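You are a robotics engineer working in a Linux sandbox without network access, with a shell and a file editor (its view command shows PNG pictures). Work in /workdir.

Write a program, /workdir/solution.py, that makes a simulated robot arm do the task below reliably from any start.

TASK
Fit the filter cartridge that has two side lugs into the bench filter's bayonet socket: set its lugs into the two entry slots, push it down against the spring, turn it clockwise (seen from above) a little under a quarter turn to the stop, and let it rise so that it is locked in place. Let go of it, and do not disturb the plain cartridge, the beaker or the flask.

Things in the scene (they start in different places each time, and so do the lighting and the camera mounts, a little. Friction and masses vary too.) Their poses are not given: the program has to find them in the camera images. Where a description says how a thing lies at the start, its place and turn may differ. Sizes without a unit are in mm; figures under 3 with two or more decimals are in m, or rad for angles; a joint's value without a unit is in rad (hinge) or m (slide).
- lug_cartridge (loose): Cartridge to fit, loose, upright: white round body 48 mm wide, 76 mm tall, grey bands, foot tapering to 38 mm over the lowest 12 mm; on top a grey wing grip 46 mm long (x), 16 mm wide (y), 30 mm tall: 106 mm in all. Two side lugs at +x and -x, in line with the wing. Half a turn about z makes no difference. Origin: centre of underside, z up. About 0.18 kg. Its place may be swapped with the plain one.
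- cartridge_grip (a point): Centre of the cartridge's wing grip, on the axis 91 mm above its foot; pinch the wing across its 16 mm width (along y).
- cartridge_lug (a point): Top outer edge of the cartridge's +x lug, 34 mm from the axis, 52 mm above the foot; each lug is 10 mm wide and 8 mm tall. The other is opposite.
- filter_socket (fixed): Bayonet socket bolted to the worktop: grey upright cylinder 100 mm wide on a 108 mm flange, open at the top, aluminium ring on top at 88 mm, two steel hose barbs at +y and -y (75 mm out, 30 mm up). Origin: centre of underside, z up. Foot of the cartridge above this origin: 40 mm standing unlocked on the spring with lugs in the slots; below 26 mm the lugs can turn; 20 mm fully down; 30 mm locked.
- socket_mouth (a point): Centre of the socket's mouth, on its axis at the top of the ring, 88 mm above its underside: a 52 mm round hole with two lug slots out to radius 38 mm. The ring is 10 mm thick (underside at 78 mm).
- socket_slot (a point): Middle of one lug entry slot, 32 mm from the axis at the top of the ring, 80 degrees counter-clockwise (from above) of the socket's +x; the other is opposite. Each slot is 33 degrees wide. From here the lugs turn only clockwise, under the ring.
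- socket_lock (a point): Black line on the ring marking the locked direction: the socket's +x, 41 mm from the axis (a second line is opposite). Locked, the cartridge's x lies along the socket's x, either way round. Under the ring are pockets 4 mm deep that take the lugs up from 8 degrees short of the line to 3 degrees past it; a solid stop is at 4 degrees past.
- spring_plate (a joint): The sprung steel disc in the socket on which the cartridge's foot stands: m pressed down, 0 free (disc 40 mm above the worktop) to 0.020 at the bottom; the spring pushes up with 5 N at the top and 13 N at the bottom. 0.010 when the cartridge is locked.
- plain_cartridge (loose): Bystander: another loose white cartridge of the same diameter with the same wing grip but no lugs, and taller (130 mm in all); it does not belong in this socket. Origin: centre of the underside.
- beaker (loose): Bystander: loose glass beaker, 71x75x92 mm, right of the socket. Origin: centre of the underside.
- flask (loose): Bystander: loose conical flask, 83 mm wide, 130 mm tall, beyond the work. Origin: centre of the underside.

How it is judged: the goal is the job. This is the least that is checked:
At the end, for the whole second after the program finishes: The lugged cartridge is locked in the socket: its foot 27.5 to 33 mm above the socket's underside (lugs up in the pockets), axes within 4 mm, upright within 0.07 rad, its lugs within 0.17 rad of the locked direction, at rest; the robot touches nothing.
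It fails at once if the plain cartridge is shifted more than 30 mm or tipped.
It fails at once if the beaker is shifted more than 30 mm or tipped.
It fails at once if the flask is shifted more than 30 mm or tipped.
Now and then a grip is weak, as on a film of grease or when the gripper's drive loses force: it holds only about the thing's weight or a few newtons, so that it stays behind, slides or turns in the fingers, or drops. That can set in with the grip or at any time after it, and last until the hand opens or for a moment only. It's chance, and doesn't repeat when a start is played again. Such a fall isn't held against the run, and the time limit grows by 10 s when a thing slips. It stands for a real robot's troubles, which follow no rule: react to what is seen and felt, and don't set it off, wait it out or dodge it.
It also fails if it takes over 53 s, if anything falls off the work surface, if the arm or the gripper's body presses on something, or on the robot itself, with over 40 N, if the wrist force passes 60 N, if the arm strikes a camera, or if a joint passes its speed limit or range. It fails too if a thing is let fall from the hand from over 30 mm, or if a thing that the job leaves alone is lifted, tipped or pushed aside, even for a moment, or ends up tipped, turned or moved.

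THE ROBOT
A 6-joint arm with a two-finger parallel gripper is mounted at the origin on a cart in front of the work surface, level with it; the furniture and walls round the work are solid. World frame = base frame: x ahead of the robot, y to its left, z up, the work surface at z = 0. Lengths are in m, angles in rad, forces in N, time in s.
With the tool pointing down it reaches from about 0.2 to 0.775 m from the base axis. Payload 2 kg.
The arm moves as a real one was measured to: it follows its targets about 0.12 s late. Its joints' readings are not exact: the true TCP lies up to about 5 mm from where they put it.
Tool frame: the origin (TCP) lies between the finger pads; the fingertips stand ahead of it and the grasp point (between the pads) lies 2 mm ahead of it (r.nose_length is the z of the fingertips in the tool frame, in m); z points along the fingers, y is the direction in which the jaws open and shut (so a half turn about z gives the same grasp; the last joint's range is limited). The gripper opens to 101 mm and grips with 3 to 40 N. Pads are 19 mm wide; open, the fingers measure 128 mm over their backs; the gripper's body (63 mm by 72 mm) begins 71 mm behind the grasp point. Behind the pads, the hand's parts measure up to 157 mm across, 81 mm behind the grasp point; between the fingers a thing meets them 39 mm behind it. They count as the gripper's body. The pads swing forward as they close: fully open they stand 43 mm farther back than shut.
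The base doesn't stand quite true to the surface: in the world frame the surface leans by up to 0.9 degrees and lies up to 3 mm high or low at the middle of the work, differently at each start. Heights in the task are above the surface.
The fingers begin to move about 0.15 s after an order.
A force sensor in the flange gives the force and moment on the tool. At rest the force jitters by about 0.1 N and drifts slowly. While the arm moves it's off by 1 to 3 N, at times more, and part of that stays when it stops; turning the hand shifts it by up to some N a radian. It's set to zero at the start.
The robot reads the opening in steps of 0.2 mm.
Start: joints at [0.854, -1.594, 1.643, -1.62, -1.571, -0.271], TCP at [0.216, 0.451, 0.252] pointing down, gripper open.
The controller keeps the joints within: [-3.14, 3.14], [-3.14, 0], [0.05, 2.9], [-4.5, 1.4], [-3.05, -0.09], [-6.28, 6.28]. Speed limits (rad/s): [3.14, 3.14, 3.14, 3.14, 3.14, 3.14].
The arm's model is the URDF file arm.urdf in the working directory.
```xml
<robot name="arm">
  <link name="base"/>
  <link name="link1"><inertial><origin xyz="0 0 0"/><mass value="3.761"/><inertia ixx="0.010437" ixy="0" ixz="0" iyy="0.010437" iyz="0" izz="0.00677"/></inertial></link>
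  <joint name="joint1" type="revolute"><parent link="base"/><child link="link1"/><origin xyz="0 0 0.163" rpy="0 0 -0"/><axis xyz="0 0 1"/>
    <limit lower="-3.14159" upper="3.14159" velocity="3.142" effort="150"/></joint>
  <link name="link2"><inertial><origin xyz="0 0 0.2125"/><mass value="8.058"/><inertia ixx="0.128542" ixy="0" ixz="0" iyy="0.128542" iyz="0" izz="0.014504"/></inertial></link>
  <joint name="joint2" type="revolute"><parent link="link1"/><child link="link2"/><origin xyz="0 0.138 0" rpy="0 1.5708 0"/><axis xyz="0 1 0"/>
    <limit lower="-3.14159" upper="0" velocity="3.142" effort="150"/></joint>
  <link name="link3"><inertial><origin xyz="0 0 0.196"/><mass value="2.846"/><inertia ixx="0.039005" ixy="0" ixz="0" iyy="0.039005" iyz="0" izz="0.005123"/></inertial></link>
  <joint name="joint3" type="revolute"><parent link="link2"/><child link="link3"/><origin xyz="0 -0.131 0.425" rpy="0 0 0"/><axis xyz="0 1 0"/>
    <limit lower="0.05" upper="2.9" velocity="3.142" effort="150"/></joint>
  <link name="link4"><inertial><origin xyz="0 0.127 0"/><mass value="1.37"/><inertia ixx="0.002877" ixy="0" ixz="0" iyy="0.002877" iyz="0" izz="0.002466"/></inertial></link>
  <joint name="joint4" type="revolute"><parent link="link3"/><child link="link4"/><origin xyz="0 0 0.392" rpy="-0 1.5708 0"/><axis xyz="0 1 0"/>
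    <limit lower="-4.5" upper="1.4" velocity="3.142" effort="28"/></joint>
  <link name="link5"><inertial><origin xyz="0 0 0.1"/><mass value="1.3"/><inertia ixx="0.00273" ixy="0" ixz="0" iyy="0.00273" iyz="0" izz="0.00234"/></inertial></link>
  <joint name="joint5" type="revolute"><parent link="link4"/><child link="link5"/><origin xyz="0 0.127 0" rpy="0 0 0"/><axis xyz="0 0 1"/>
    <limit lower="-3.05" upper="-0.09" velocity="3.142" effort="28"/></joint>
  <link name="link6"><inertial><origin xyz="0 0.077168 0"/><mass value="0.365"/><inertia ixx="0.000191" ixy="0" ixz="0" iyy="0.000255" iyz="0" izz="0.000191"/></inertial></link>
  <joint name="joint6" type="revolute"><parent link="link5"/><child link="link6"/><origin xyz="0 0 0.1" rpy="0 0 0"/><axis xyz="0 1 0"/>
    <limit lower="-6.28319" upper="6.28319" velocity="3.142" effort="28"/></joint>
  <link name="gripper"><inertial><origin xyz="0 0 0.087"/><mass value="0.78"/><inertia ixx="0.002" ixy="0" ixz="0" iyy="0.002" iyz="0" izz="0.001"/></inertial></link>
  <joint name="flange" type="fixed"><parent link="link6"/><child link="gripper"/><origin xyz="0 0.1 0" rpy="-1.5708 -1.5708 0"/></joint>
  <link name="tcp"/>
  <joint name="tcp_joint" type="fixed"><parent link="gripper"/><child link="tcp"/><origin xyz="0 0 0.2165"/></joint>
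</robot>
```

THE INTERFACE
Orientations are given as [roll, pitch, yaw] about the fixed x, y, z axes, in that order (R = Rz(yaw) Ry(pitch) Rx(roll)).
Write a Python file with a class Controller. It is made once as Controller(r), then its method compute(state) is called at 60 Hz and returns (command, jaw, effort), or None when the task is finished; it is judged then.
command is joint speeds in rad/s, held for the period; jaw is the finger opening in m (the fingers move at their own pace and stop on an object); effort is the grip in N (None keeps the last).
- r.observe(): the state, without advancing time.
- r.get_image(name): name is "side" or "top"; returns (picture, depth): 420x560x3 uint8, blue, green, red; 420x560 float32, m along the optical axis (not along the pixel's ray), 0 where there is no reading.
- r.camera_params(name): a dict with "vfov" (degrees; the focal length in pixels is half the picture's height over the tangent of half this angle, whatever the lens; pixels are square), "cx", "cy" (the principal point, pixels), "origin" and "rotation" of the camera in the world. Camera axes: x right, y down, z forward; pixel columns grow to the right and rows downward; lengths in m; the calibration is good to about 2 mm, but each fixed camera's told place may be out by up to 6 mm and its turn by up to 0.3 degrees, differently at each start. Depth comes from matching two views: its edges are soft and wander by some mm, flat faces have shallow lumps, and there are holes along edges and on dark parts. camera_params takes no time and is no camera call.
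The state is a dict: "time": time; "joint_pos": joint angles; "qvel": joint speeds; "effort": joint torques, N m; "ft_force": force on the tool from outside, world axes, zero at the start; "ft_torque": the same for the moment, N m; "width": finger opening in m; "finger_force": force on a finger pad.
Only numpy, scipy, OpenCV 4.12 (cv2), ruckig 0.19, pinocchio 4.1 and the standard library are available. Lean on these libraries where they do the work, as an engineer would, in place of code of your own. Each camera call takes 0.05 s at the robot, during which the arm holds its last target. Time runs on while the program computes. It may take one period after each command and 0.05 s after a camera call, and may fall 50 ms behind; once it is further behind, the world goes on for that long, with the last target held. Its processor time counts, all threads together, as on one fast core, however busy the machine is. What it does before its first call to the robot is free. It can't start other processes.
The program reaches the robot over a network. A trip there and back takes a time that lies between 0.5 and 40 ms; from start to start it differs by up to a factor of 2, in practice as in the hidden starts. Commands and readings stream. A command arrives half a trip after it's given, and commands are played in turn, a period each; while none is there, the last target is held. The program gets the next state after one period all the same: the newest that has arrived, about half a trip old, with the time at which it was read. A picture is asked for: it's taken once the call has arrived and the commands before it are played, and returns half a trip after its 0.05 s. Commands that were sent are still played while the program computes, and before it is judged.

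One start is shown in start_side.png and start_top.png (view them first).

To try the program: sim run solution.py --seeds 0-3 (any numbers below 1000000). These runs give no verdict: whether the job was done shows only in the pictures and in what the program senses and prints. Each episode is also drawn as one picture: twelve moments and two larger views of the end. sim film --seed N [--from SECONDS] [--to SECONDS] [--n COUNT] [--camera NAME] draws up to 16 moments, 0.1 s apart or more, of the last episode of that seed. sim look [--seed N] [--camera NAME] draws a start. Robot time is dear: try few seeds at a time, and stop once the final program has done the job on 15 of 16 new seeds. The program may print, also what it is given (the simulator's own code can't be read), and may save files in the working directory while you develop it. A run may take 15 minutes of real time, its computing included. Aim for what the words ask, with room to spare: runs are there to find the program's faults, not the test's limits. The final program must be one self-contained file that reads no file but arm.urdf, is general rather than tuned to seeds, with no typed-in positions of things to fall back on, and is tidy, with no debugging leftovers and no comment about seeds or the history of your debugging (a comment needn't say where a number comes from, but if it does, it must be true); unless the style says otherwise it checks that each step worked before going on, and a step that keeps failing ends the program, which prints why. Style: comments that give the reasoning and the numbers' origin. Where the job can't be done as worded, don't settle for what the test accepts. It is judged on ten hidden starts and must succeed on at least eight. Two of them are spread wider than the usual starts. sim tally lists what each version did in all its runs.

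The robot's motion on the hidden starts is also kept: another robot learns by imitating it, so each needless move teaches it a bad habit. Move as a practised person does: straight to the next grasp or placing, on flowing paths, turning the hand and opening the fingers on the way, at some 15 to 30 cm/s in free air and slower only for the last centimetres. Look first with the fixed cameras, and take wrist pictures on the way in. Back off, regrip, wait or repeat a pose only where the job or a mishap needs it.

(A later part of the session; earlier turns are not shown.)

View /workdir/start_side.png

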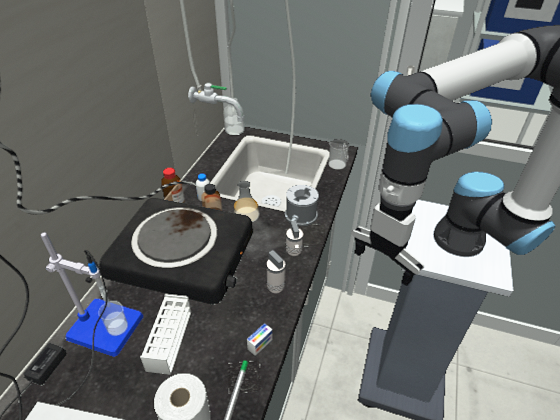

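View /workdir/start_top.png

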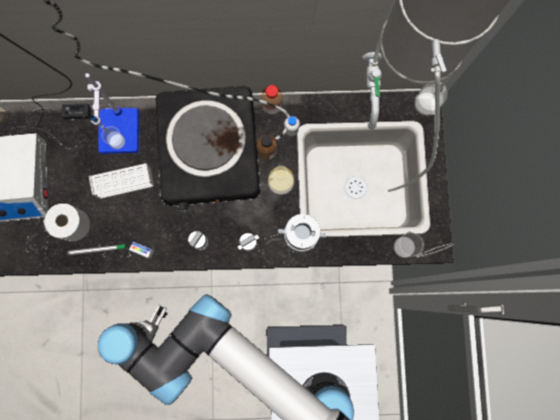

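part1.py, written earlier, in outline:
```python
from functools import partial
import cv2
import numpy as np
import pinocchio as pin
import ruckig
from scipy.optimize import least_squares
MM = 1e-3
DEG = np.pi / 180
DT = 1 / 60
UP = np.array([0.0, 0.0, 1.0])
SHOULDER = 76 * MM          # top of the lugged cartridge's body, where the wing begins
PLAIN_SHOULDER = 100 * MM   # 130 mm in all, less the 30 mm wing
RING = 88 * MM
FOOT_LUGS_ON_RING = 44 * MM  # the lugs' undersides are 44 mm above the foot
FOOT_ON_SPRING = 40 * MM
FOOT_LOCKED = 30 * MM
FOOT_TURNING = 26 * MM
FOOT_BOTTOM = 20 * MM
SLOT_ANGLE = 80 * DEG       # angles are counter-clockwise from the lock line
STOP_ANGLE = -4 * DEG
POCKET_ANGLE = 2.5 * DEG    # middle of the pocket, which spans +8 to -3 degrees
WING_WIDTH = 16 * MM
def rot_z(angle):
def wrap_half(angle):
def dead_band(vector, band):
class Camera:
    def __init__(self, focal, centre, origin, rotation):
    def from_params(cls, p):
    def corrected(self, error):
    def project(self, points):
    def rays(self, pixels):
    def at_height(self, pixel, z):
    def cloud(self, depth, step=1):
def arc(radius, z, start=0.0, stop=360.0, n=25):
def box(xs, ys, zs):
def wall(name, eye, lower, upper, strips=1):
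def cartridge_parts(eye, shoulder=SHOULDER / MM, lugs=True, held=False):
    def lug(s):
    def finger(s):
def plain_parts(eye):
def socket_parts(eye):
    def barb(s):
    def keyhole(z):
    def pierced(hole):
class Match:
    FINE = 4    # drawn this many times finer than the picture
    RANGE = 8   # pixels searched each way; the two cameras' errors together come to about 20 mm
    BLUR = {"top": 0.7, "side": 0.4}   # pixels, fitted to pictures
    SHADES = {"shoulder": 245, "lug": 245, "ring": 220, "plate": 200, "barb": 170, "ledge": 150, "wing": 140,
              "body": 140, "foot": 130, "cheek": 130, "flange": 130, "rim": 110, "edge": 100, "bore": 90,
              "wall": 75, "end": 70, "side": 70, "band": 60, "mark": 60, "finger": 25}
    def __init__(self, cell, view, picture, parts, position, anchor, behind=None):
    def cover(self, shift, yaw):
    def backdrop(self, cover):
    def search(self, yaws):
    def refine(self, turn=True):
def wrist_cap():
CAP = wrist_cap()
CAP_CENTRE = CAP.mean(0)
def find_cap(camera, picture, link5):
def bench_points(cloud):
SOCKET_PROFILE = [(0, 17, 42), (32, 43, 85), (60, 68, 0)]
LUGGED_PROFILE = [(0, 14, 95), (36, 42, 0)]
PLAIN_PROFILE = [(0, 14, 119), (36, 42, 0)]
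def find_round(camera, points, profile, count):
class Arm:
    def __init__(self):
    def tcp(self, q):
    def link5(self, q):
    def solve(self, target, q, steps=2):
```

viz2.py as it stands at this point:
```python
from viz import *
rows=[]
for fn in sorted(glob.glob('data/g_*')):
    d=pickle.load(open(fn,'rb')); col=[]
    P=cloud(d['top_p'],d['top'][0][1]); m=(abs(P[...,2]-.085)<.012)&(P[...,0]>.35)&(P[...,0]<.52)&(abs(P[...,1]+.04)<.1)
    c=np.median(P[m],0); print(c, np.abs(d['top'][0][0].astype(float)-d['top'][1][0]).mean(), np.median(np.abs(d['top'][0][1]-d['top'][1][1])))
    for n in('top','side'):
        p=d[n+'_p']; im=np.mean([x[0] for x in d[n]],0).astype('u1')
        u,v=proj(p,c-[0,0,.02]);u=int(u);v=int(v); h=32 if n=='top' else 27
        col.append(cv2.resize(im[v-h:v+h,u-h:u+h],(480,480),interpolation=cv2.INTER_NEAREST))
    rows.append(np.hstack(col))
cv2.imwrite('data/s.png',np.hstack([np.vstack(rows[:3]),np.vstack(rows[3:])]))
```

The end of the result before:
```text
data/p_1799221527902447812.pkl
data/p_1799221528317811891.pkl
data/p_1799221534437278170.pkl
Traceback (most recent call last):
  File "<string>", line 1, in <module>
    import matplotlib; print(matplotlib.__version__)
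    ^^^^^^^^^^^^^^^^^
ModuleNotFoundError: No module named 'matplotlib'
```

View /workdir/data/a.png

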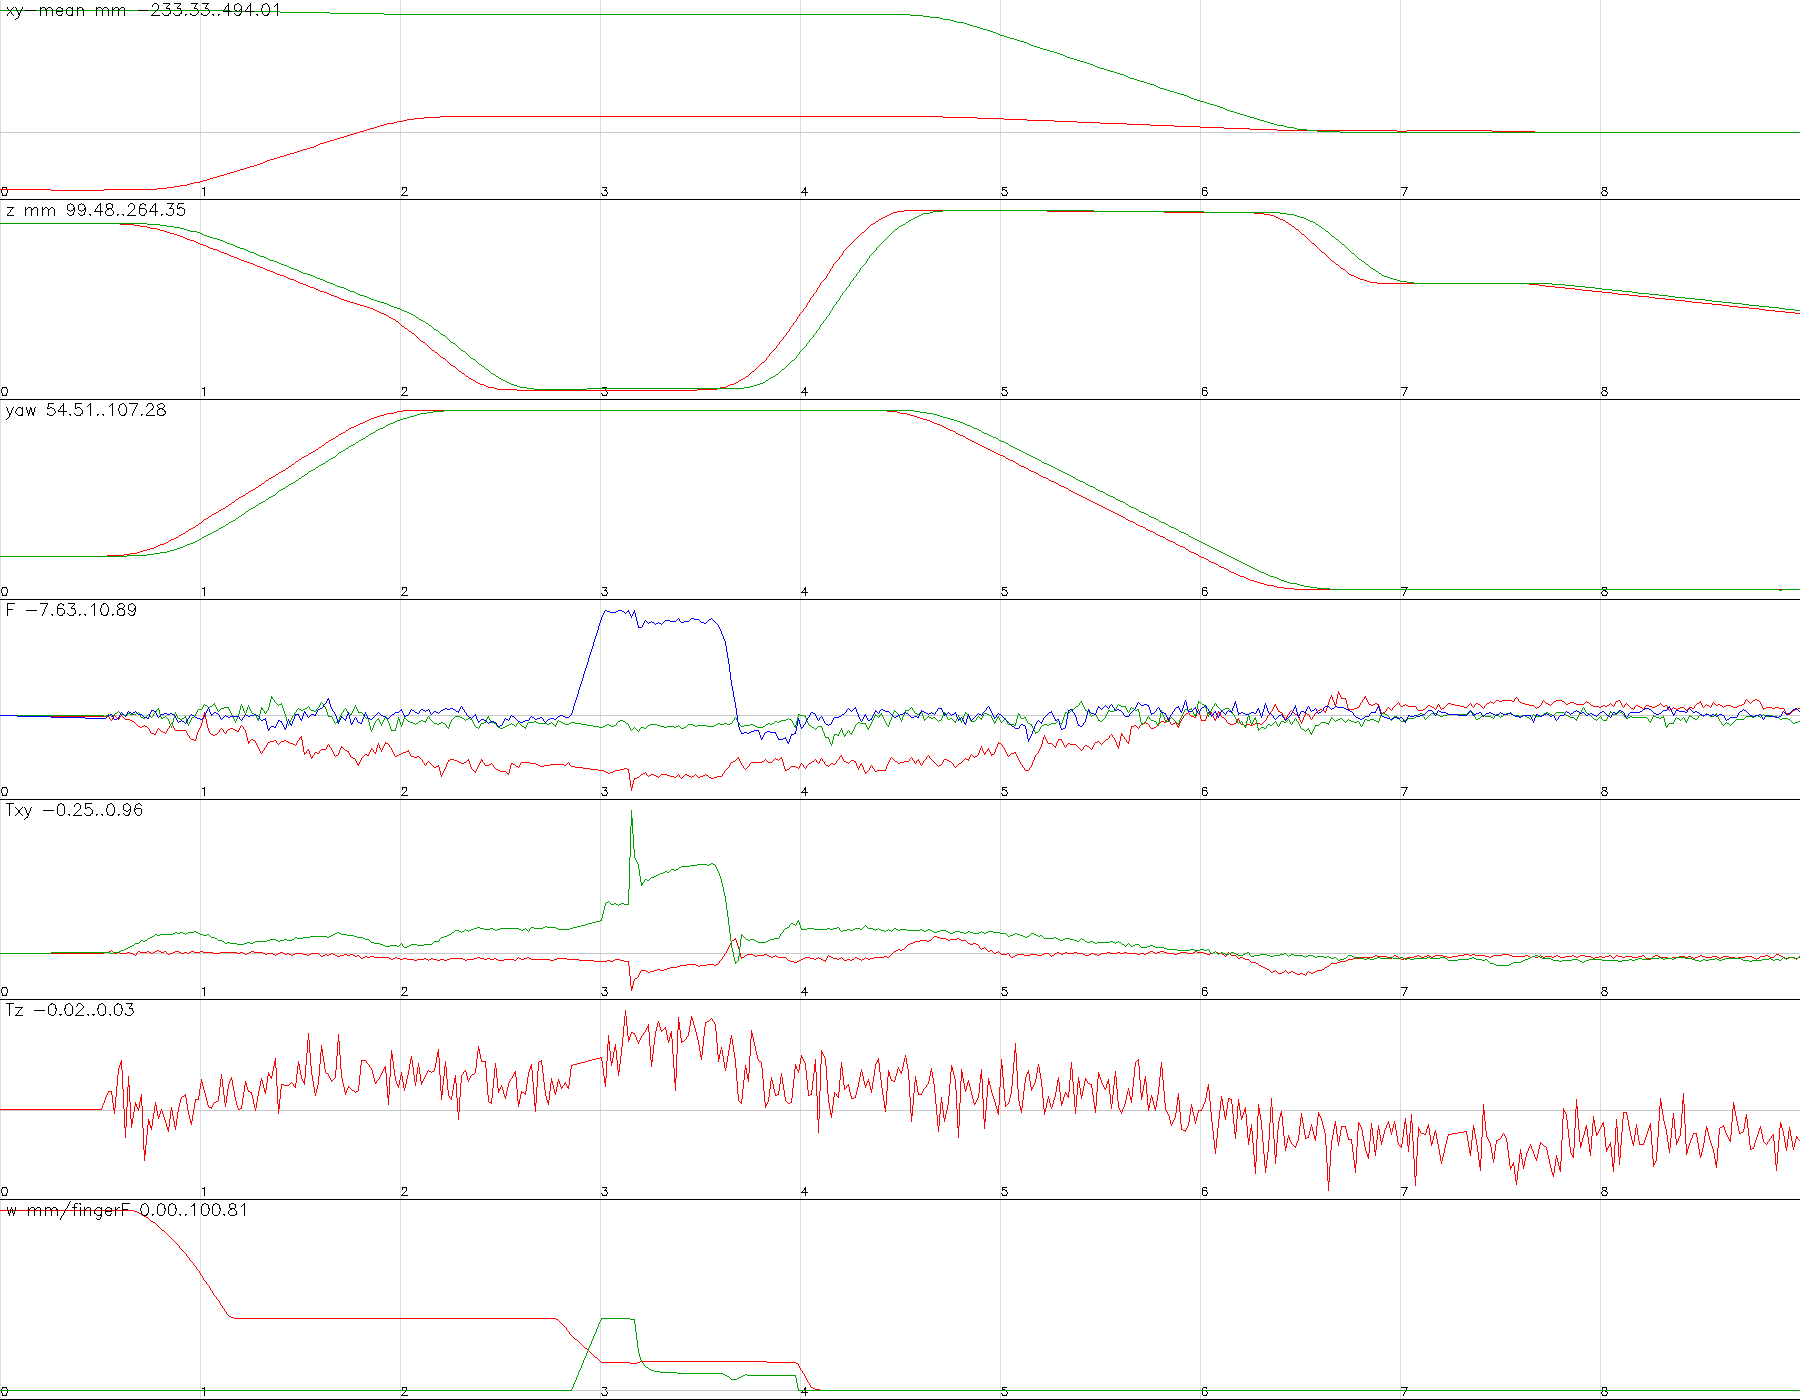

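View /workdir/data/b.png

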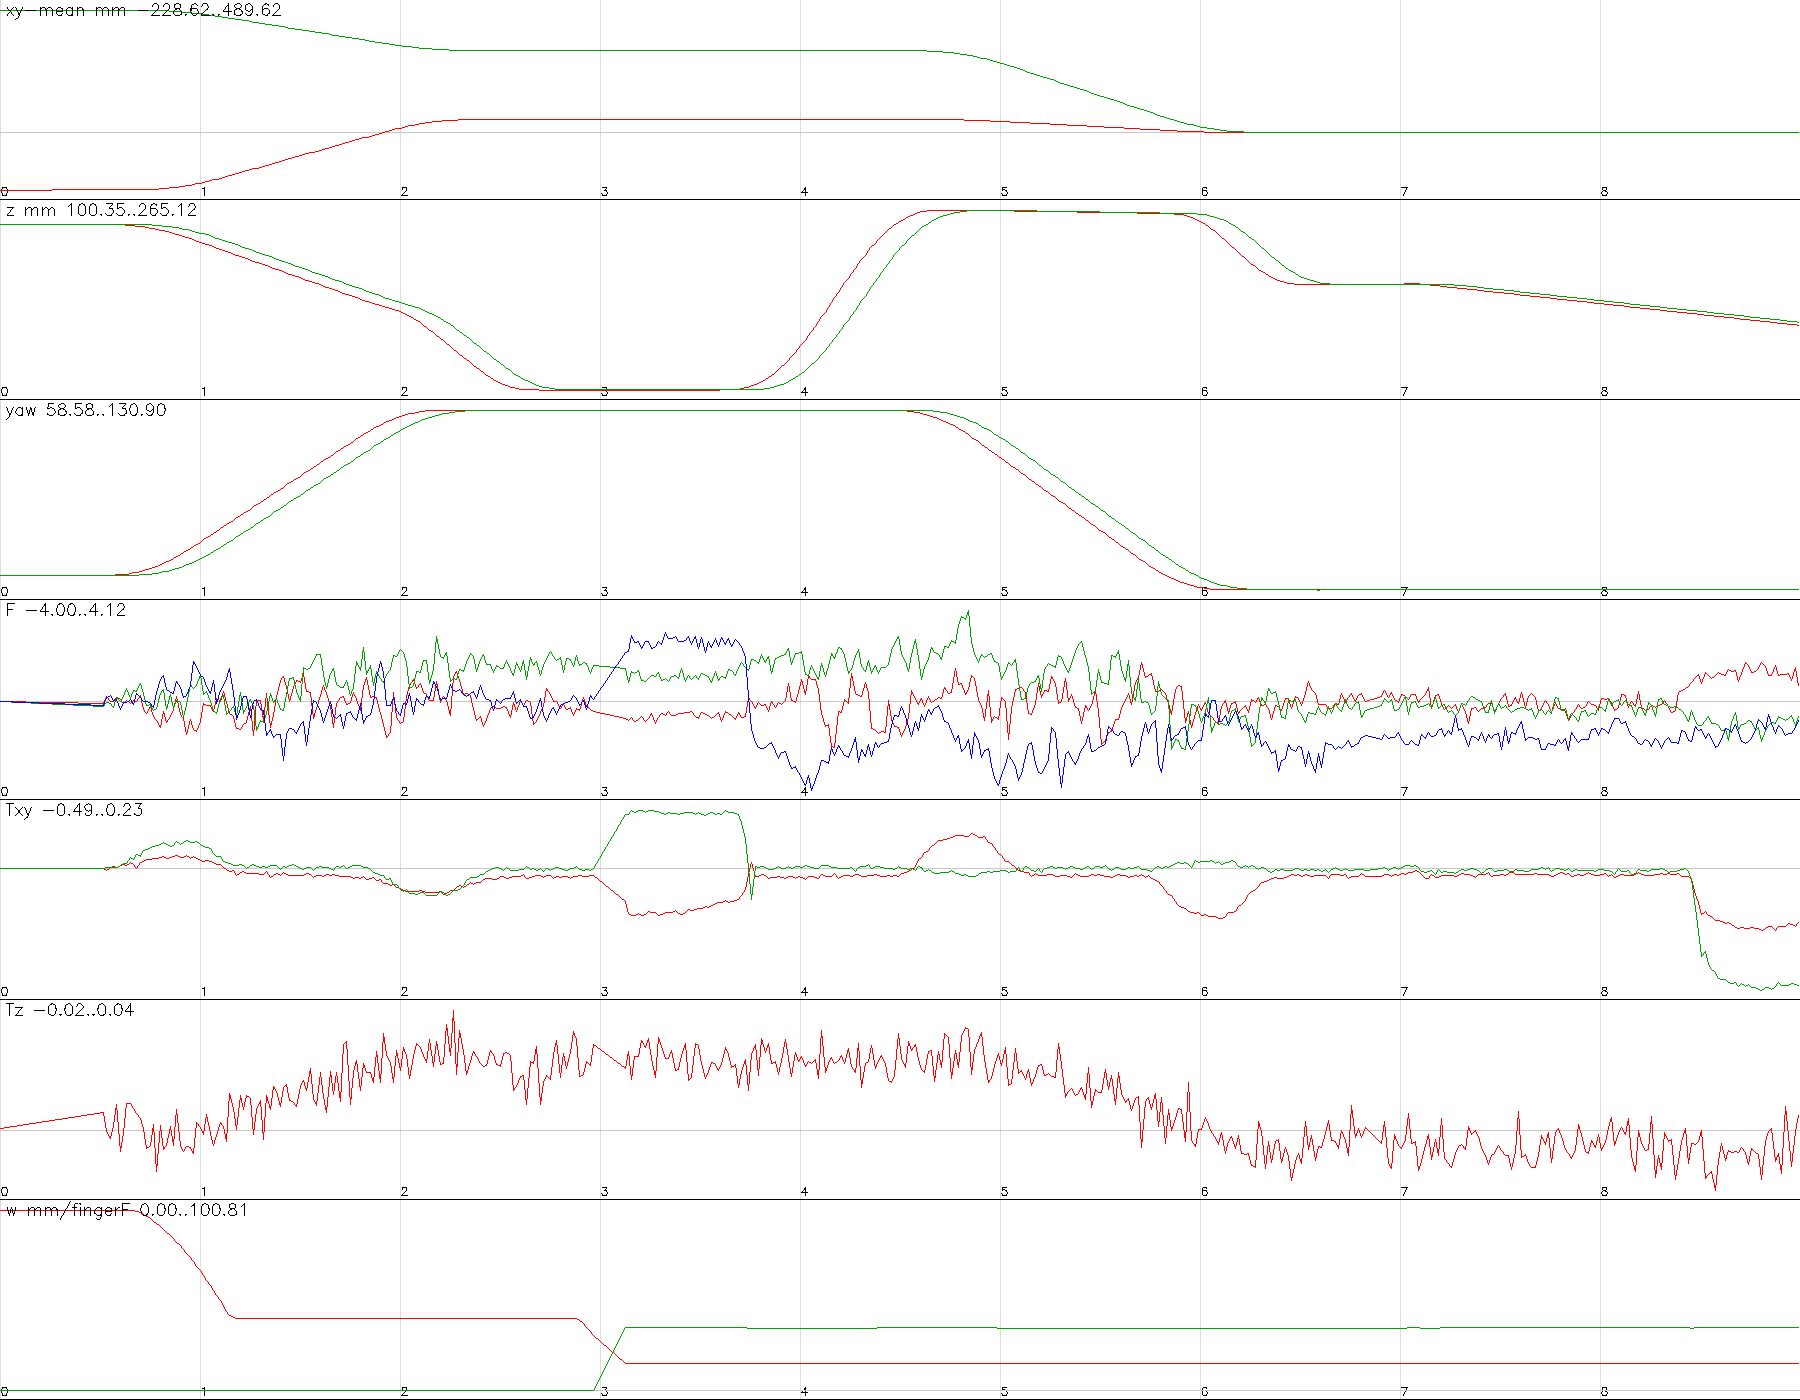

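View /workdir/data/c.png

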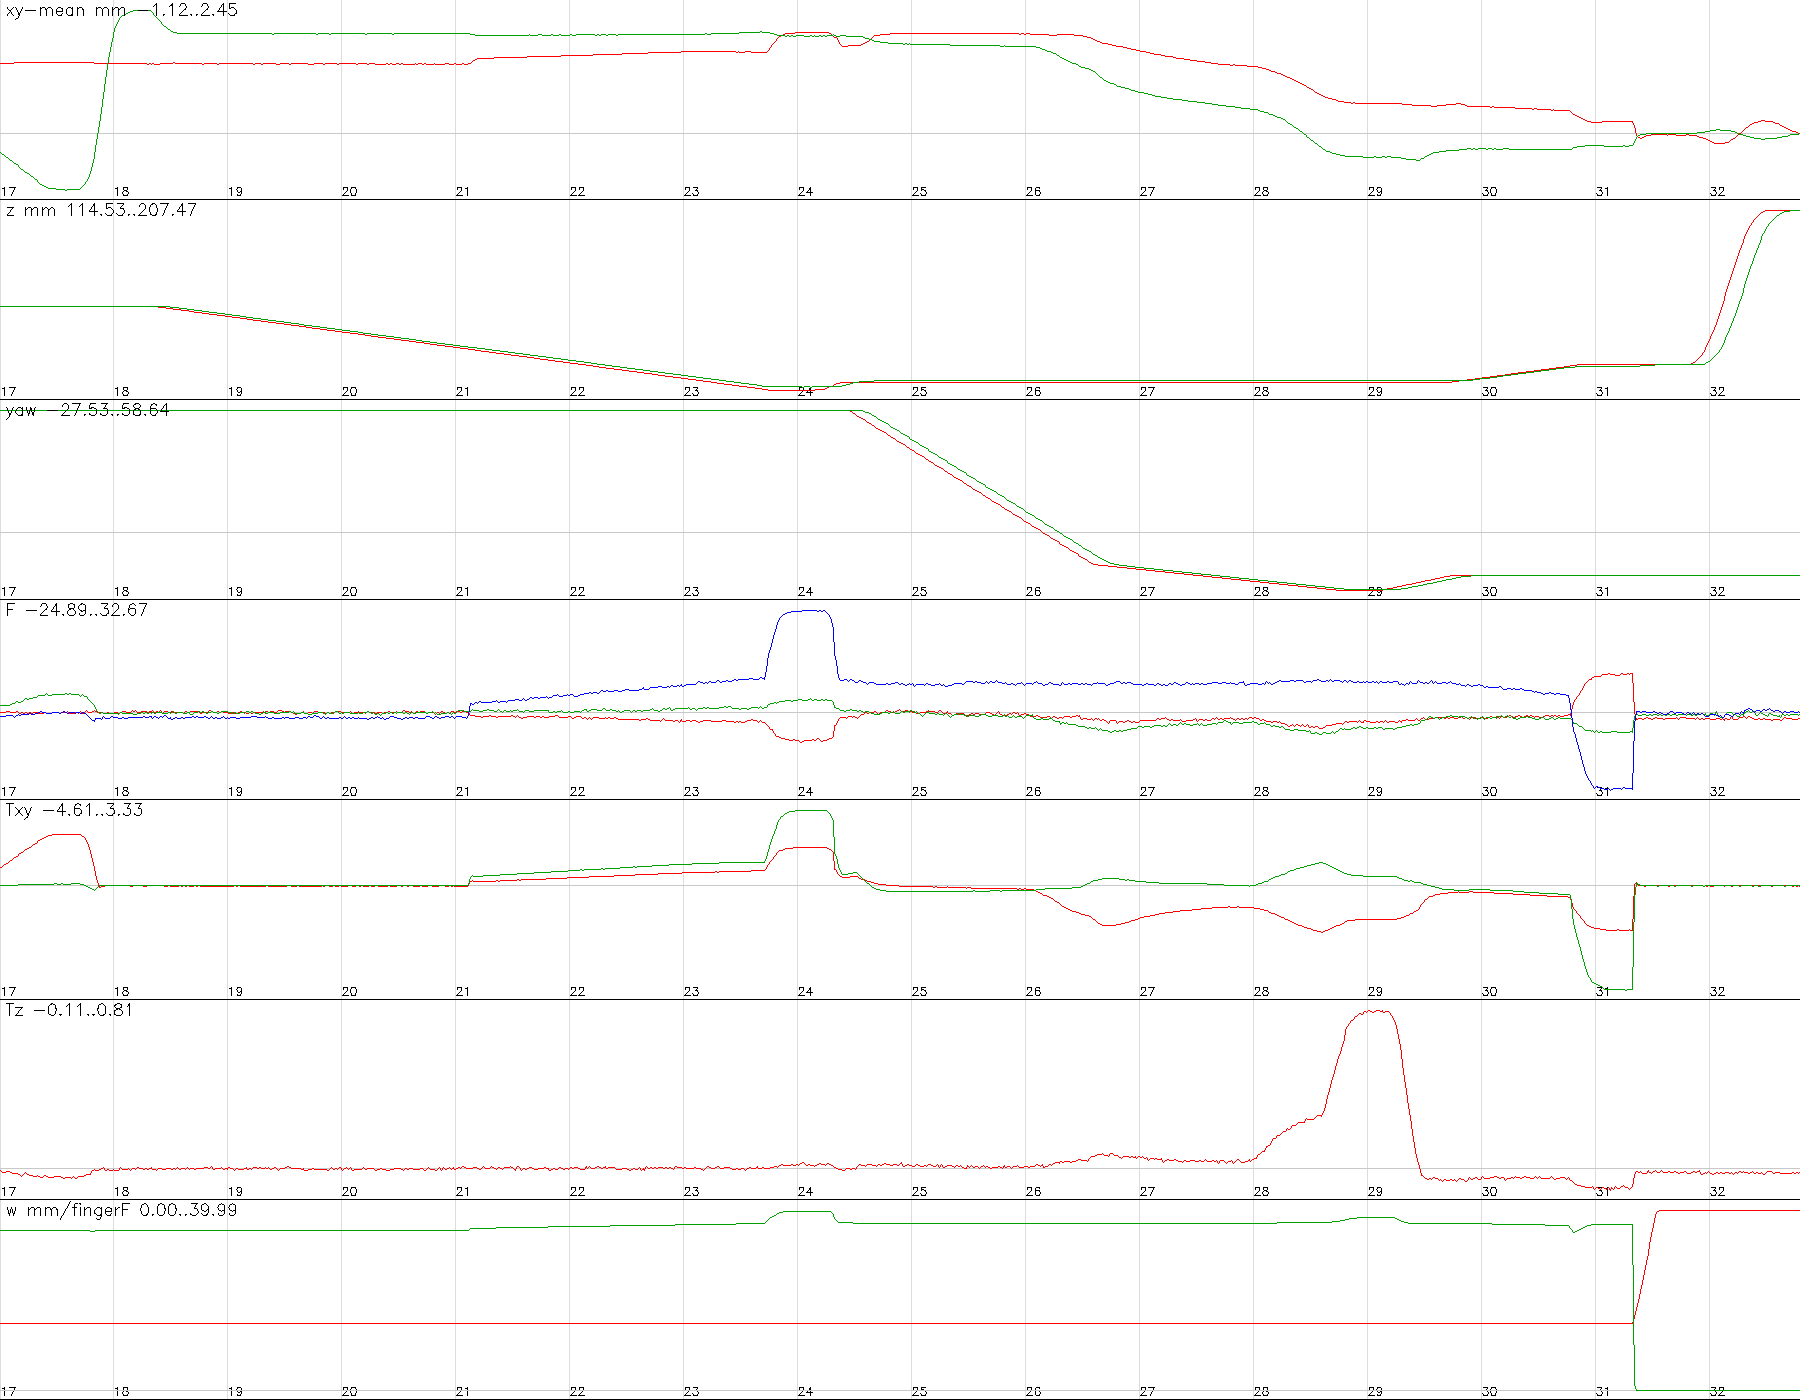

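```bash
cd /workdir; cat > v4.py <<'E'
from part1 import *
import pickle,glob
rows=[]
for fn in sorted(glob.glob('data/p_*')):
    d=pickle.load(open(fn,'rb')); A=Arm(); C=Camera.from_params(d['cams']['side'])
    f=lambda x:cv2.resize(np.clip(x,0,255).astype('u1'),(400,480),interpolation=0)
    r=[f(d['patch']),f(d['drawn'])]
    for i in(3,5):
        n,(im,_),st=d['shots'][i]; u,v=C.project(A.tcp(st['joint_pos']).translation-[0,0,.03 if i==3 else .1]).astype(int); r.append(f(im[v-36:v+36,u-30:u+30]))
    rows.append(np.hstack(r))
cv2.imwrite('data/s.png',np.vstack(rows))
E
python3 v4.py
```

View /workdir/data/s.png

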